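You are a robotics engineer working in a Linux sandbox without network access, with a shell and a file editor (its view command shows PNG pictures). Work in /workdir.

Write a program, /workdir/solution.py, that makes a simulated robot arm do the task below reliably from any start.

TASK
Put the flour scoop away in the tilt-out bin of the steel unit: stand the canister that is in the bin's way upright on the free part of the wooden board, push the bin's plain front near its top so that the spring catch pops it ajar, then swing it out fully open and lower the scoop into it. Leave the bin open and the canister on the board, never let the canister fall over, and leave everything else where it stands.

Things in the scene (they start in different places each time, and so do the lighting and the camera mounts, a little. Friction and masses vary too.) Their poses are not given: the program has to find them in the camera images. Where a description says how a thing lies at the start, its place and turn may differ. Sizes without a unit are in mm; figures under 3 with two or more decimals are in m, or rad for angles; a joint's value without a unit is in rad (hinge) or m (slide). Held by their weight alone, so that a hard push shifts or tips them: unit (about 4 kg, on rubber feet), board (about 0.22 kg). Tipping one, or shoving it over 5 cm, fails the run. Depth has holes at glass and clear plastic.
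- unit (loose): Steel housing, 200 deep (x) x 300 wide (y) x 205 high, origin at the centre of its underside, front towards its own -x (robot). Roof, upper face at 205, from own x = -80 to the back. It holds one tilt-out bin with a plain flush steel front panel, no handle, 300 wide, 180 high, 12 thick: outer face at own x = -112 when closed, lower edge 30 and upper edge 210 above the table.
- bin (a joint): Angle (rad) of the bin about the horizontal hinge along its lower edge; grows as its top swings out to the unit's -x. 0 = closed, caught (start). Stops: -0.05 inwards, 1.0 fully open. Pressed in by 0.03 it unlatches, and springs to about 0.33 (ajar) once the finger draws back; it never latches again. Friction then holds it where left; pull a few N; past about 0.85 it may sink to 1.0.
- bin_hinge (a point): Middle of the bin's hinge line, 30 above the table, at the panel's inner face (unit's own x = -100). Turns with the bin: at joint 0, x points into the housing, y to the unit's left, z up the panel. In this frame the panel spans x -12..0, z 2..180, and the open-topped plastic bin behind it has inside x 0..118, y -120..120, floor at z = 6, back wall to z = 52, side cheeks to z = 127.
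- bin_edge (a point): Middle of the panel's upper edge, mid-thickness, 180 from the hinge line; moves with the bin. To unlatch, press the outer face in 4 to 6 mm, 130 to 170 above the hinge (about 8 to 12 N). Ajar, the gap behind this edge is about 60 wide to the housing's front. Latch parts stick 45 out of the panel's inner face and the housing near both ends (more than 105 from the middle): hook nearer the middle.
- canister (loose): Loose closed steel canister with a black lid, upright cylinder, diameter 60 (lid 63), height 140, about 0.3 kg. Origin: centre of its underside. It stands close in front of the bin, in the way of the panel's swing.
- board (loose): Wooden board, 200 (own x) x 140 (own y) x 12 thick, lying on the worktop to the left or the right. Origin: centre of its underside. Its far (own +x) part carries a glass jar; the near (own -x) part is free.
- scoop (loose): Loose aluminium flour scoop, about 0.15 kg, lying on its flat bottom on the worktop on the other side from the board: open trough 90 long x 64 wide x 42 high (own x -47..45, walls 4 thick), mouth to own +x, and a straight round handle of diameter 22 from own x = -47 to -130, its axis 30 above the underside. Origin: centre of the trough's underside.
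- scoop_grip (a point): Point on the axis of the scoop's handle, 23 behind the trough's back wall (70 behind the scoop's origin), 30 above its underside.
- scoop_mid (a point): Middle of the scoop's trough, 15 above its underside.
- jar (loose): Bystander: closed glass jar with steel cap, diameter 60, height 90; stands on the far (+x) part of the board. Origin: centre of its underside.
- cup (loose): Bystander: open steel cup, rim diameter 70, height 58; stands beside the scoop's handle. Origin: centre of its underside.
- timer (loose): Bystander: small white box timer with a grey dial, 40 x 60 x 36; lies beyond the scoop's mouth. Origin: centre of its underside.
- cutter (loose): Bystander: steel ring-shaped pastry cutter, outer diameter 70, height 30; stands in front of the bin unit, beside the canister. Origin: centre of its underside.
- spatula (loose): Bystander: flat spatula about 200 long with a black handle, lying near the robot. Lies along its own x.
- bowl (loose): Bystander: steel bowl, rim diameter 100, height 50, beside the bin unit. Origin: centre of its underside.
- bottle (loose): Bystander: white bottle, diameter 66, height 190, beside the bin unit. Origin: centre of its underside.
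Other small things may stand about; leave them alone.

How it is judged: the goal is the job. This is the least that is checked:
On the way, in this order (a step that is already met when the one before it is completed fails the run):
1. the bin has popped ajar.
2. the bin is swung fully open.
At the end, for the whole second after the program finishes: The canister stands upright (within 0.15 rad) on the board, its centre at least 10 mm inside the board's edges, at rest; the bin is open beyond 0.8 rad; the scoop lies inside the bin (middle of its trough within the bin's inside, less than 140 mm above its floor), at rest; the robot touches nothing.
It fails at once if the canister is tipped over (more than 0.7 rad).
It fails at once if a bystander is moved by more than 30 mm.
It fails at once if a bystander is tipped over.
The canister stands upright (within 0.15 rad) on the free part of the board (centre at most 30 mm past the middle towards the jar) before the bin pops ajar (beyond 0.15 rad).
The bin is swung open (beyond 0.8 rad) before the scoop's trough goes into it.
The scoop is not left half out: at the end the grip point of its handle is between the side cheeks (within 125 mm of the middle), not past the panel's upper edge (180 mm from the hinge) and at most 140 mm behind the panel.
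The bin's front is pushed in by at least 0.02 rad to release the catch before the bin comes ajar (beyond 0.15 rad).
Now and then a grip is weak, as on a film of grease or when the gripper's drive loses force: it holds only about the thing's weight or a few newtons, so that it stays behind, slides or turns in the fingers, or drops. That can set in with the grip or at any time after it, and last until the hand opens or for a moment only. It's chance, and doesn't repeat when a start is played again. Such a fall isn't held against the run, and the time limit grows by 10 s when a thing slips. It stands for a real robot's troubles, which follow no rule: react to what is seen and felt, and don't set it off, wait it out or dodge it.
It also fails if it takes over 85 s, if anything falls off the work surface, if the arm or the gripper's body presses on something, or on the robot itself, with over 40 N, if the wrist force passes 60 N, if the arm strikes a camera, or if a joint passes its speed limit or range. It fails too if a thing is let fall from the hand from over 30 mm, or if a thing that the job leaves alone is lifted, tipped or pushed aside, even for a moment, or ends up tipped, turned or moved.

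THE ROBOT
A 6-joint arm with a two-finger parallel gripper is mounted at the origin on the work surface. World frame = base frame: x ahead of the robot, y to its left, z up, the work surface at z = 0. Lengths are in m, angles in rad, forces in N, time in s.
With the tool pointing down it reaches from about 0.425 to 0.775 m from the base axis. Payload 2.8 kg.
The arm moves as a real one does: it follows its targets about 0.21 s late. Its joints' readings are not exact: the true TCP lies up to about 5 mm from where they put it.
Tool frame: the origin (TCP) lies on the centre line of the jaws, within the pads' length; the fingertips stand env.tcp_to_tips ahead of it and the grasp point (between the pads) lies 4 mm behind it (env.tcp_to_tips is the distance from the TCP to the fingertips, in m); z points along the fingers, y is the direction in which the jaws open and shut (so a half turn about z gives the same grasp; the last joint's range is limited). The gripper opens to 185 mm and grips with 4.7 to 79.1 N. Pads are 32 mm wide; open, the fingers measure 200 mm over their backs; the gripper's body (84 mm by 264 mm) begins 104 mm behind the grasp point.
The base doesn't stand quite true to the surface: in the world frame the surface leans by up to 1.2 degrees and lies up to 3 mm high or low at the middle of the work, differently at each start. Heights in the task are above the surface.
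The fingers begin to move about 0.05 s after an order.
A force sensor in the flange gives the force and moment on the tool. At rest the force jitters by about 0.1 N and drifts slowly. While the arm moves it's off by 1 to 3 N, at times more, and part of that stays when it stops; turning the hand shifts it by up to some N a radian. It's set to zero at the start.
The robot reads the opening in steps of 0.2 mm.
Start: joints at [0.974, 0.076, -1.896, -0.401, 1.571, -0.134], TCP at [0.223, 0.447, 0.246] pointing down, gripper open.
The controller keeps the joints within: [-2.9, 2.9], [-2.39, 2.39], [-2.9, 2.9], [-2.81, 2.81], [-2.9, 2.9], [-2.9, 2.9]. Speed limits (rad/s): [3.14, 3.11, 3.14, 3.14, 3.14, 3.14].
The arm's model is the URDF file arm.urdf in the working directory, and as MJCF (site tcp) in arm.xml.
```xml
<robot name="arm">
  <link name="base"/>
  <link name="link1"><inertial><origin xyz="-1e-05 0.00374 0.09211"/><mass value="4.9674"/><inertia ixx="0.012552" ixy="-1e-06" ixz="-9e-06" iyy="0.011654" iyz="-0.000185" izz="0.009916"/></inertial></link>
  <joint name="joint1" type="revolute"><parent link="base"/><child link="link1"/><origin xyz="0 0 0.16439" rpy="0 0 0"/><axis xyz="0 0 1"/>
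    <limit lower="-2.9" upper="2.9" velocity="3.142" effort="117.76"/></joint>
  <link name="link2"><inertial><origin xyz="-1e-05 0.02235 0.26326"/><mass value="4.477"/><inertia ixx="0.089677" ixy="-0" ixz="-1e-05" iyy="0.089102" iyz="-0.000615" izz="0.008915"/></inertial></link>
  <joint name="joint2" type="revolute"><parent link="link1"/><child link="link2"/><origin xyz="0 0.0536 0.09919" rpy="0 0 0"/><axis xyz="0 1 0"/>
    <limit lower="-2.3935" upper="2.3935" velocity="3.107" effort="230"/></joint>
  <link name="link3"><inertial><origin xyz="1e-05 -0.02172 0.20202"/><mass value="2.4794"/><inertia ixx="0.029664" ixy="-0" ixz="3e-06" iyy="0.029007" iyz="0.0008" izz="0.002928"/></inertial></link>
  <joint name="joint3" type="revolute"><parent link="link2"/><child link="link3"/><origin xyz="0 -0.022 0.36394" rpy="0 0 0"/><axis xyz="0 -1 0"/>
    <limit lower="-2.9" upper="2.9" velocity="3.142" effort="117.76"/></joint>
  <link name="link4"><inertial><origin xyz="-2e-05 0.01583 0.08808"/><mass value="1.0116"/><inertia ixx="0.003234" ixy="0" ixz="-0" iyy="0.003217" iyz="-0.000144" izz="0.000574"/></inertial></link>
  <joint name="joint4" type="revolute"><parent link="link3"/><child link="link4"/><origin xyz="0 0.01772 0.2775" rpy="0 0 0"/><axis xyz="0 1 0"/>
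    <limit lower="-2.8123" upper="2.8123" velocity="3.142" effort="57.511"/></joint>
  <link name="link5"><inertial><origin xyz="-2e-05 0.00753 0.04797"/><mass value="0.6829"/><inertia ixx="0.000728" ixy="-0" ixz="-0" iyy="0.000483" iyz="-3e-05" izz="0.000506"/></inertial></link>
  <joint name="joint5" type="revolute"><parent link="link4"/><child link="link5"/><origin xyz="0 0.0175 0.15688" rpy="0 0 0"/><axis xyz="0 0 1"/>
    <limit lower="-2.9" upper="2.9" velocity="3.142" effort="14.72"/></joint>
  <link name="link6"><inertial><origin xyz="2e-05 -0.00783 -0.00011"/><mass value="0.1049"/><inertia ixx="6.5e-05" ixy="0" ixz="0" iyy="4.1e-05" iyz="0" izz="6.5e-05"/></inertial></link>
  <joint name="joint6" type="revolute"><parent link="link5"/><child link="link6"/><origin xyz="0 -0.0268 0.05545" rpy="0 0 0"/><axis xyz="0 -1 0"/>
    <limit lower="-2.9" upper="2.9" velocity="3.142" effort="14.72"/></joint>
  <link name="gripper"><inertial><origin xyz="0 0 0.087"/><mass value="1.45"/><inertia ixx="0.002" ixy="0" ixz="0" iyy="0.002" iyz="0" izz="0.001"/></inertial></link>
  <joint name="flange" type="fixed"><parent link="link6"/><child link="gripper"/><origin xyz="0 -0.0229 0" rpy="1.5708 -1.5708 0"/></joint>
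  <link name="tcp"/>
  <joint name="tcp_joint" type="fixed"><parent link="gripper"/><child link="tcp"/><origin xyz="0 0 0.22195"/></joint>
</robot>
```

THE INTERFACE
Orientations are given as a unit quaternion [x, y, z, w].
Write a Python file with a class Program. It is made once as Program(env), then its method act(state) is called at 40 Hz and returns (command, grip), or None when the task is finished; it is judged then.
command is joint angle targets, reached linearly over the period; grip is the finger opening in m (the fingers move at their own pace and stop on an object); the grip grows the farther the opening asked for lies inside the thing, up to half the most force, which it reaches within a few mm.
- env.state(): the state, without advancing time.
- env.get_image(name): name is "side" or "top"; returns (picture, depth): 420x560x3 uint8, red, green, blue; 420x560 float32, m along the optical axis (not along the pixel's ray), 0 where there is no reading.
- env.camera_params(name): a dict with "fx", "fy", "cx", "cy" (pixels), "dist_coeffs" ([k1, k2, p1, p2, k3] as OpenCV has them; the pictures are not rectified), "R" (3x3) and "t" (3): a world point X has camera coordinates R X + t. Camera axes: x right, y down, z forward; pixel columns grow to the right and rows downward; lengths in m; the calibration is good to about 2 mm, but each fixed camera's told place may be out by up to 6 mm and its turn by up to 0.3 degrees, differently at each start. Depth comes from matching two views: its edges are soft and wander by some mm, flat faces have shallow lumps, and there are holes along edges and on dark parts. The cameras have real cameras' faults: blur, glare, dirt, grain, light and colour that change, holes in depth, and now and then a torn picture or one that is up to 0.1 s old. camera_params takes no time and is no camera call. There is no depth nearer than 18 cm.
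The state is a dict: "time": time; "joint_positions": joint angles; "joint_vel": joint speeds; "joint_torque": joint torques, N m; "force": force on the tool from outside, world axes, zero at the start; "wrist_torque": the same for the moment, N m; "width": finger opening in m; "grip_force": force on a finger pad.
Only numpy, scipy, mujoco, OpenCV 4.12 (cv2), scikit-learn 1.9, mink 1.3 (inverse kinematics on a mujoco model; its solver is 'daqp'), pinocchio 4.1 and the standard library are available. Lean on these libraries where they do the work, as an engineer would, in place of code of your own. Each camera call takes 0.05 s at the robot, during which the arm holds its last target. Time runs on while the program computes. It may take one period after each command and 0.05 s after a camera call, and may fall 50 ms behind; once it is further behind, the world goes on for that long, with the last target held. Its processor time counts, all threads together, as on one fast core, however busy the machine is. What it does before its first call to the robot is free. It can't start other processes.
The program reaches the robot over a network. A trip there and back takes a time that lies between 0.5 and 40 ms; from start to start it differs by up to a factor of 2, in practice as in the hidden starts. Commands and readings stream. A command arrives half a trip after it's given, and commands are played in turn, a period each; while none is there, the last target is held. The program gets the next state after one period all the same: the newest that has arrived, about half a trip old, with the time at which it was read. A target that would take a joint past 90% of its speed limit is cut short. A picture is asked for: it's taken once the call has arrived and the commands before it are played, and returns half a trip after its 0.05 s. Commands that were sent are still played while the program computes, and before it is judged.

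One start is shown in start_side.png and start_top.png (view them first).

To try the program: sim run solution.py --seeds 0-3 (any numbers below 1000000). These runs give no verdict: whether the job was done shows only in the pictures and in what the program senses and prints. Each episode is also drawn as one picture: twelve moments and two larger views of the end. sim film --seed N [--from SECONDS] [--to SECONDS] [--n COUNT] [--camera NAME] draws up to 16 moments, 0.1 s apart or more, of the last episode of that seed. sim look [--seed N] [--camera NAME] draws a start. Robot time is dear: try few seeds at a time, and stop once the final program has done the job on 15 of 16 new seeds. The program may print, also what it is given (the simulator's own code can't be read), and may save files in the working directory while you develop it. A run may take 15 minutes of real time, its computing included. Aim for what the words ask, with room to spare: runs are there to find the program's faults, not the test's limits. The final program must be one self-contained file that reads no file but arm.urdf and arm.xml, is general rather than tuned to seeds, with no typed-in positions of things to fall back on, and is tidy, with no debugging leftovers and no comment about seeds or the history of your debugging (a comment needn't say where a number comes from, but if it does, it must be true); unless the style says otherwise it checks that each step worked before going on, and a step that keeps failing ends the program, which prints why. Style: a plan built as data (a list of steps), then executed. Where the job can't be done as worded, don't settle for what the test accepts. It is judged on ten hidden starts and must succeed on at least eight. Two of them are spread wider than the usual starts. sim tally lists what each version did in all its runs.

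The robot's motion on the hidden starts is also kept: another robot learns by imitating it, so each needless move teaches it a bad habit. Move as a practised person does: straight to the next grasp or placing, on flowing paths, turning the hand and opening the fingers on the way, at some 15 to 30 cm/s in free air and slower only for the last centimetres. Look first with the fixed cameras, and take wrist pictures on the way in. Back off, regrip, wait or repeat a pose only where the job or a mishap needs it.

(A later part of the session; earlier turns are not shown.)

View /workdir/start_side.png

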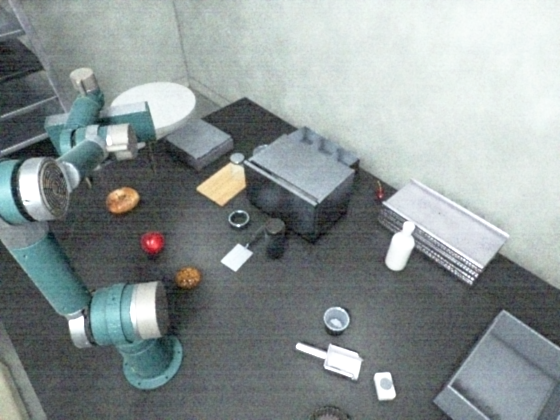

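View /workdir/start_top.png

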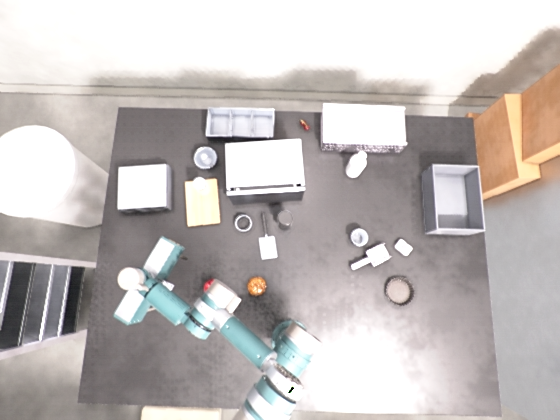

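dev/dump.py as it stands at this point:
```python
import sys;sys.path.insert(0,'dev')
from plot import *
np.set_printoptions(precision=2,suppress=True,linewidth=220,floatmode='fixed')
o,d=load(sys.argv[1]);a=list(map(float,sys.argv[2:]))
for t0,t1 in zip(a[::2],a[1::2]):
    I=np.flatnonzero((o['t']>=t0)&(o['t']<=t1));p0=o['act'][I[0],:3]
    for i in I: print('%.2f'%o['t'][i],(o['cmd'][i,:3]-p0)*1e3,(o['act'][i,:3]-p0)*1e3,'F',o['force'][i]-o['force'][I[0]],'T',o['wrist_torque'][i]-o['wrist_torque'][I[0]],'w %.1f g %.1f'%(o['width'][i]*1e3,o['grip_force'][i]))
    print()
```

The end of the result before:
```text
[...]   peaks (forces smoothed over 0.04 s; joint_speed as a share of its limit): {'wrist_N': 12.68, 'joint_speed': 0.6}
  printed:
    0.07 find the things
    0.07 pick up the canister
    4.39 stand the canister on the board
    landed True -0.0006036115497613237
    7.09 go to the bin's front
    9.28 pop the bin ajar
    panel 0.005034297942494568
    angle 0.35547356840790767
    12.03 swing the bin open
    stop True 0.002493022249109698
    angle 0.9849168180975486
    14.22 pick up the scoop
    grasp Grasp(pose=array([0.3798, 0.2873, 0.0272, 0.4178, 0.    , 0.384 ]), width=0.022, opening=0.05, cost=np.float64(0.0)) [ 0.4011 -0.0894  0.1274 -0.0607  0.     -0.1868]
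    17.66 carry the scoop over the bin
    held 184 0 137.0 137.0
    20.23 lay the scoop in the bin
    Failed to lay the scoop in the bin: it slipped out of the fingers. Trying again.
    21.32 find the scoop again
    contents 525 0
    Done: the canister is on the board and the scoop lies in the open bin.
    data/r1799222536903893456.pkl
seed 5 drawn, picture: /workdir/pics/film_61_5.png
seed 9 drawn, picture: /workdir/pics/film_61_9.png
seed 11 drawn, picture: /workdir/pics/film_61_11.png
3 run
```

View /workdir/pics/film_61_9.png

```bash
cd /workdir; python3 dev/plot.py 9 4 35; python3 dev/dump.py 9 5.2 6.3 | cut -c1-150; python3 dev/dump.py 5 5.2 5.6 19.35 19.8| cut -c1-150
```

View /workdir/pics/plot.png

View /workdir/pics/film_61_5.png

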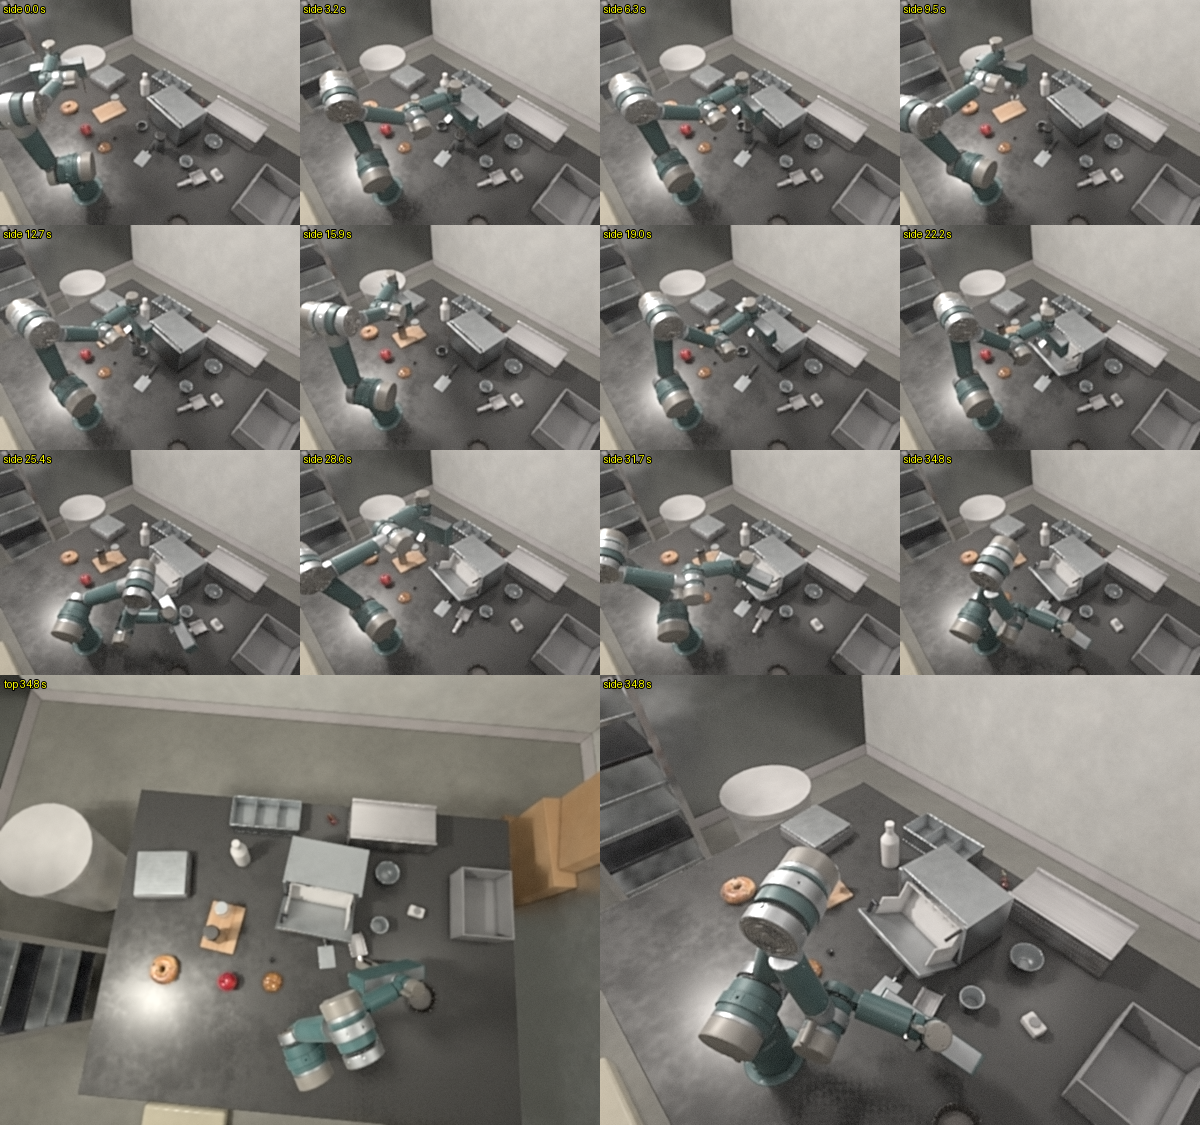

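```text
5.21 [-6.15 51.92 13.03] [0.00 0.00 0.00] F [0.00 0.00 0.00] T [0.00 0.00 0.00] w 59.3 g 39.5
5.23 [-7.05 57.34 13.22] [-0.49  4.61  1.67] F [ 1.04  0.05 -0.66] T [ 0.00 -0.01 -0.02] w 59.3 g 39.5
5.26 [-7.96 62.77 13.35] [-0.86  9.33  3.31] F [-0.36 -0.51 -0.76] T [ 0.01 -0.02 -0.00] w 59.3 g 39.5
5.28 [-8.87 68.19 13.42] [-1.15 14.16  4.89] F [-0.05 -0.49 -0.43] T [ 0.02 -0.02  0.00] w 59.3 g 39.5
5.31 [-9.77 73.62 13.44] [-1.37 19.07  6.41] F [ 0.90 -0.15 -2.10] T [ 0.01 -0.03 -0.02] w 59.3 g 39.5
5.33 [-10.68  79.04  13.44] [-1.55 24.06  7.87] F [ 1.15 -0.60 -0.35] T [ 0.02 -0.08 -0.01] w 59.3 g 39.5
5.36 [-11.59  84.47  13.44] [-1.84 29.14  9.10] F [2.33 0.28 0.44] T [ 0.03 -0.09 -0.02] w 59.3 g 39.5
5.38 [-11.59  84.47  12.85] [-2.34 34.31 10.05] F [ 1.61 -0.06 -0.15] T [ 0.05 -0.10 -0.02] w 59.6 g 14.9
5.41 [-11.59  84.47  12.08] [-2.99 39.55 10.76] F [1.60 0.23 3.15] T [ 0.05 -0.04 -0.01] w 60.6 g 0.0
5.43 [-11.59  84.47  10.81] [-3.66 44.84 11.36] F [0.95 0.10 2.60] T [ 0.05 -0.05 -0.01] w 61.1 g 0.0
5.46 [-11.59  84.47   9.09] [-4.41 50.15 11.83] F [ 1.41 -0.36  2.62] T [ 0.09 -0.05  0.00] w 61.5 g 0.0
5.48 [-11.59  84.47   6.93] [-5.22 55.32 12.15] F [-0.27  1.08  2.41] T [ 0.14 -0.04 -0.00] w 61.8 g 0.0
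5.51 [-11.59  84.47   4.33] [-5.99 60.08 12.35] F [-0.45  1.63  3.04] T [ 0.19 -0.04  0.01] w 61.8 g 0.0
5.53 [-11.59  84.47   1.29] [-6.72 64.25 12.40] F [0.13 1.73 4.18] T [ 0.21 -0.06 -0.00] w 62.0 g 0.0
5.56 [-11.59  84.47  -2.19] [-7.56 67.82 12.12] F [0.54 2.05 3.69] T [ 0.20 -0.05 -0.00] w 62.0 g 0.0
5.58 [-11.59  84.47  -6.10] [-8.55 70.81 11.44] F [0.77 2.32 4.40] T [ 0.18 -0.05 -0.02] w 62.0 g 0.0
5.61 [-11.59  84.47 -10.02] [-9.54 73.31 10.54] F [-0.23  1.79  1.17] T [ 0.16  0.00 -0.00] w 62.0 g 0.0
5.63 [-11.59  84.47 -13.50] [-10.02  75.39   9.95] F [-0.19  1.46  3.60] T [ 0.17  0.02 -0.01] w 62.0 g 0.0
5.66 [-11.59  84.47 -16.55] [-10.11  77.02   9.30] F [0.20 0.69 3.50] T [ 0.15  0.00 -0.02] w 62.0 g 0.0
5.68 [-11.59  84.47 -19.17] [-10.01  78.29   8.34] F [1.10 0.39 3.62] T [ 0.12 -0.02 -0.03] w 62.0 g 0.0
5.71 [-11.59  84.47 -21.35] [-9.91 79.26  6.86] F [0.88 0.10 3.81] T [ 0.11 -0.03 -0.02] w 61.8 g 0.0
5.73 [-11.59  84.47 -23.35] [-9.88 80.00  4.84] F [ 1.18 -0.20  3.98] T [ 0.10 -0.03 -0.02] w 59.8 g 0.0
5.76 [-11.59  84.47 -25.35] [-9.94 80.58  2.36] F [1.51 1.00 4.31] T [ 0.09 -0.04 -0.02] w 56.8 g 0.0
5.78 [-11.59  84.47 -27.35] [-10.12  81.02  -0.48] F [0.69 0.20 3.75] T [ 0.09 -0.04 -0.01] w 53.1 g 0.0
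5.81 [-11.59  84.47  -2.95] [-10.39  81.37  -3.54] F [-0.16  0.60  2.72] T [ 0.07 -0.05  0.00] w 48.9 g 0.0
5.83 [-11.59  84.47  -2.95] [-10.70  81.64  -6.66] F [-0.17  0.83  2.41] T [ 0.07 -0.05 -0.01] w 44.6 g 0.0
5.86 [-11.59  84.47  -2.95] [-11.02  81.85  -9.72] F [-0.26  1.07  1.94] T [ 0.08 -0.04 -0.02] w 40.7 g 0.0
5.88 [-11.59  84.47  -2.19] [-10.46  81.76 -11.66] F [-19.22  -0.42  62.84] T [-1.50  5.15 -0.43] w 39.2 g 33.2
5.91 [-11.59  84.47  -0.91] [ -8.15  81.90 -11.70] F [-3.14  7.62 48.75] T [ 0.30  1.17 -0.12] w 41.1 g 22.9
5.93 [-11.59  84.47   0.81] [ -6.82  82.08 -11.60] F [-2.44  7.07 47.72] T [ 0.39  1.25 -0.14] w 44.3 g 22.4
5.96 [-11.59  84.47   2.97] [ -6.64  82.48 -11.48] F [-3.90  8.63 46.72] T [ 0.59  1.23 -0.12] w 47.9 g 22.5
5.98 [-11.59  84.47   5.57] [ -6.96  82.74 -11.18] F [-0.77  6.83 35.29] T [ 0.38  0.59 -0.07] w 51.9 g 16.2
6.01 [-11.59  84.47   8.61] [ -8.00  82.88 -10.92] F [ 1.59  4.40 23.93] T [ 0.12 -0.08 -0.01] w 55.6 g 10.7
6.03 [-11.59  84.47  12.08] [ -9.43  82.99 -10.65] F [ 2.38  3.05 12.92] T [ 0.06 -0.42  0.02] w 57.8 g 5.2
6.06 [-11.59  84.47  16.00] [-10.98  83.09 -10.27] F [1.55 1.45 5.70] T [ 0.08 -0.26  0.02] w 59.1 g 1.8
6.08 [-11.59  84.47  20.35] [-12.48  83.19  -9.73] F [0.72 0.43 1.82] T [ 0.05 -0.01 -0.01] w 59.8 g 0.0
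6.11 [-11.59  84.47  25.14] [-13.68  83.28  -8.81] F [0.31 0.76 1.45] T [ 0.07  0.01 -0.03] w 60.3 g 0.0
6.13 [-11.59  84.47  30.37] [-14.45  83.33  -7.39] F [0.18 0.91 1.05] T [ 0.05 -0.01 -0.01] w 60.6 g 0.0
6.16 [-11.59  84.47  36.03] [-14.87  83.35  -5.47] F [0.63 0.49 0.33] T [ 0.05 -0.02 -0.02] w 60.6 g 0.0
6.18 [-11.59  84.47  42.14] [-15.06  83.34  -3.11] F [-0.09  1.14  0.12] T [ 0.03 -0.05 -0.03] w 60.8 g 0.0
6.21 [-11.59  84.47  48.31] [-15.11  83.33  -0.37] F [1.08 1.30 0.46] T [ 0.03 -0.06 -0.03] w 60.8 g 0.0
6.23 [-11.59  84.47  54.05] [-15.08  83.30   2.71] F [1.07 0.21 1.19] T [ 0.04 -0.06 -0.02] w 61.0 g 0.0
6.26 [-11.59  84.49  59.37] [-15.01  83.27   6.15] F [0.63 1.04 1.08] T [ 0.04 -0.08 -0.02] w 61.0 g 0.0
6.28 [-11.70  84.83  64.38] [-14.93  83.23   9.92] F [0.30 0.51 0.87] T [ 0.04 -0.07  0.00] w 61.0 g 0.0

5.22 [-23.85  50.17   1.45] [0.00 0.00 0.00] F [0.00 0.00 0.00] T [0.00 0.00 0.00] w 59.1 g 39.5
5.24 [-26.09  55.19   1.45] [-2.26  5.02  0.04] F [-0.19 -0.10 -0.12] T [-0.01 -0.04 -0.02] w 59.1 g 39.5
5.27 [-28.34  60.21   1.45] [-4.52 10.05  0.07] F [ 0.01  0.71 -0.92] T [ 0.00 -0.04 -0.02] w 59.1 g 39.5
5.29 [-30.59  65.23   1.45] [-6.76 15.08  0.11] F [-0.80  0.91 -1.64] T [-0.00 -0.01 -0.00] w 59.1 g 39.5
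5.32 [-32.83  70.25   1.45] [-9.00 20.12  0.13] F [ 0.24  0.34 -0.70] T [-0.04 -0.03 -0.01] w 59.1 g 39.5
5.34 [-35.08  75.27   1.45] [-11.24  25.16   0.15] F [ 0.04  1.25 -1.81] T [-0.01 -0.04 -0.02] w 59.1 g 39.5
5.37 [-37.32  80.29   1.45] [-13.48  30.19   0.17] F [-0.25  0.58 -0.98] T [-0.00 -0.02 -0.01] w 59.1 g 39.5
5.39 [-39.57  85.32   1.45] [-15.73  35.23   0.17] F [ 0.43  1.42 -2.11] T [-0.01 -0.05 -0.01] w 59.1 g 39.5
5.42 [-41.81  90.34   1.45] [-18.03  40.25   0.12] F [ 0.87  0.87 -1.01] T [ 0.01 -0.08 -0.03] w 59.3 g 19.8
5.44 [-44.06  95.36   1.40] [-20.42  45.25   0.02] F [-0.31  0.25 -2.07] T [-0.05 -0.05  0.01] w 59.6 g 6.0
5.47 [-46.31 100.38   1.29] [-22.84  50.22  -0.06] F [ 0.11  0.45 -1.53] T [-0.05 -0.06  0.01] w 59.6 g 3.4
5.49 [-48.55 105.39   1.13] [-25.35  55.18  -0.16] F [ 0.24  0.13 -1.22] T [-0.04 -0.08 -0.02] w 59.8 g 2.4
5.52 [-50.79 110.41   0.90] [-27.97  60.07  -0.29] F [-0.33  0.72 -0.52] T [ 0.02 -0.05 -0.00] w 59.8 g 1.9
5.54 [-53.04 115.42   0.61] [-30.68  64.93  -0.46] F [ 0.52  0.59 -1.38] T [-0.02 -0.06 -0.02] w 59.8 g 1.7
5.57 [-55.28 120.43   0.24] [-33.41  69.78  -0.59] F [ 0.25 -0.16 -1.34] T [-0.02 -0.03 -0.01] w 59.8 g 1.6
5.59 [-57.52 125.44  -0.22] [-36.08  74.64  -0.70] F [ 0.65  0.08 -1.65] T [-0.09 -0.03 -0.00] w 59.8 g 1.5

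19.36 [-1.25 33.90 53.05] [0.00 0.00 0.00] F [0.00 0.00 0.00] T [0.00 0.00 0.00] w 21.4 g 39.5
19.38 [-1.67 38.77 56.23] [-0.24  1.91  6.12] F [-0.37 -1.69  0.98] T [-0.02  0.06  0.03] w 21.4 g 39.5
19.41 [-2.13 43.97 59.13] [-0.46  4.16 11.98] F [-0.57 -1.53  1.56] T [-0.02  0.04  0.03] w 21.4 g 39.5
19.43 [-2.61 49.52 61.73] [-0.60  6.67 17.72] F [-0.39 -1.82 -1.41] T [-0.10  0.13  0.08] w 21.4 g 39.5
19.46 [-3.12 55.29 63.96] [-0.45  9.17 23.81] F [-0.59 -0.74 -0.02] T [0.03 0.08 0.05] w 21.4 g 39.5
19.48 [-3.63 61.17 65.82] [-0.24 11.89 29.71] F [ 1.13 -1.33  1.96] T [-0.04 -0.10 -0.06] w 21.5 g 20.0
19.51 [-4.15 67.12 67.32] [-0.50 15.40 34.99] F [-0.00 -1.86  1.71] T [ 0.11 -0.04  0.01] w 22.0 g 2.0
19.53 [-4.68 73.12 68.50] [-1.01 19.45 39.62] F [ 0.19 -1.50  1.59] T [0.20 0.03 0.04] w 22.2 g 0.0
19.56 [-5.21 79.16 69.39] [-1.41 23.65 43.89] F [-0.67 -0.77  2.61] T [0.27 0.07 0.02] w 22.2 g 0.0
19.58 [-5.74 85.23 70.00] [-1.75 28.04 47.80] F [-0.43 -0.67  1.72] T [0.29 0.01 0.01] w 22.4 g 0.0
19.61 [-6.27 91.31 70.37] [-2.11 32.70 51.34] F [ 0.06 -0.33  2.14] T [0.27 0.01 0.02] w 22.4 g 0.0
19.63 [-6.80 97.40 70.51] [-2.50 37.63 54.52] F [-0.05  1.16  1.36] T [ 0.35  0.01 -0.02] w 22.4 g 0.0
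19.66 [ -7.34 103.50  70.51] [-2.92 42.79 57.35] F [-0.60  0.42  2.40] T [0.30 0.07 0.02] w 22.4 g 0.0
19.68 [ -7.87 109.59  70.51] [-3.35 48.17 59.87] F [-0.19  0.89  1.61] T [ 0.36  0.04 -0.01] w 22.4 g 0.0
19.71 [ -8.40 115.68  70.51] [-3.80 53.71 62.07] F [-0.05  0.64  1.98] T [0.36 0.02 0.01] w 22.2 g 0.0
19.73 [ -8.94 121.77  70.51] [-4.25 59.39 63.96] F [0.04 0.32 3.32] T [0.39 0.04 0.01] w 20.2 g 0.0
19.76 [ -9.47 127.86  70.51] [-4.72 65.17 65.55] F [-0.64  0.96  1.66] T [0.43 0.10 0.00] w 17.2 g 0.0
19.78 [ -9.47 127.86  71.08] [-5.21 71.06 66.86] F [0.52 0.41 1.82] T [0.40 0.08 0.04] w 13.5 g 0.0
```

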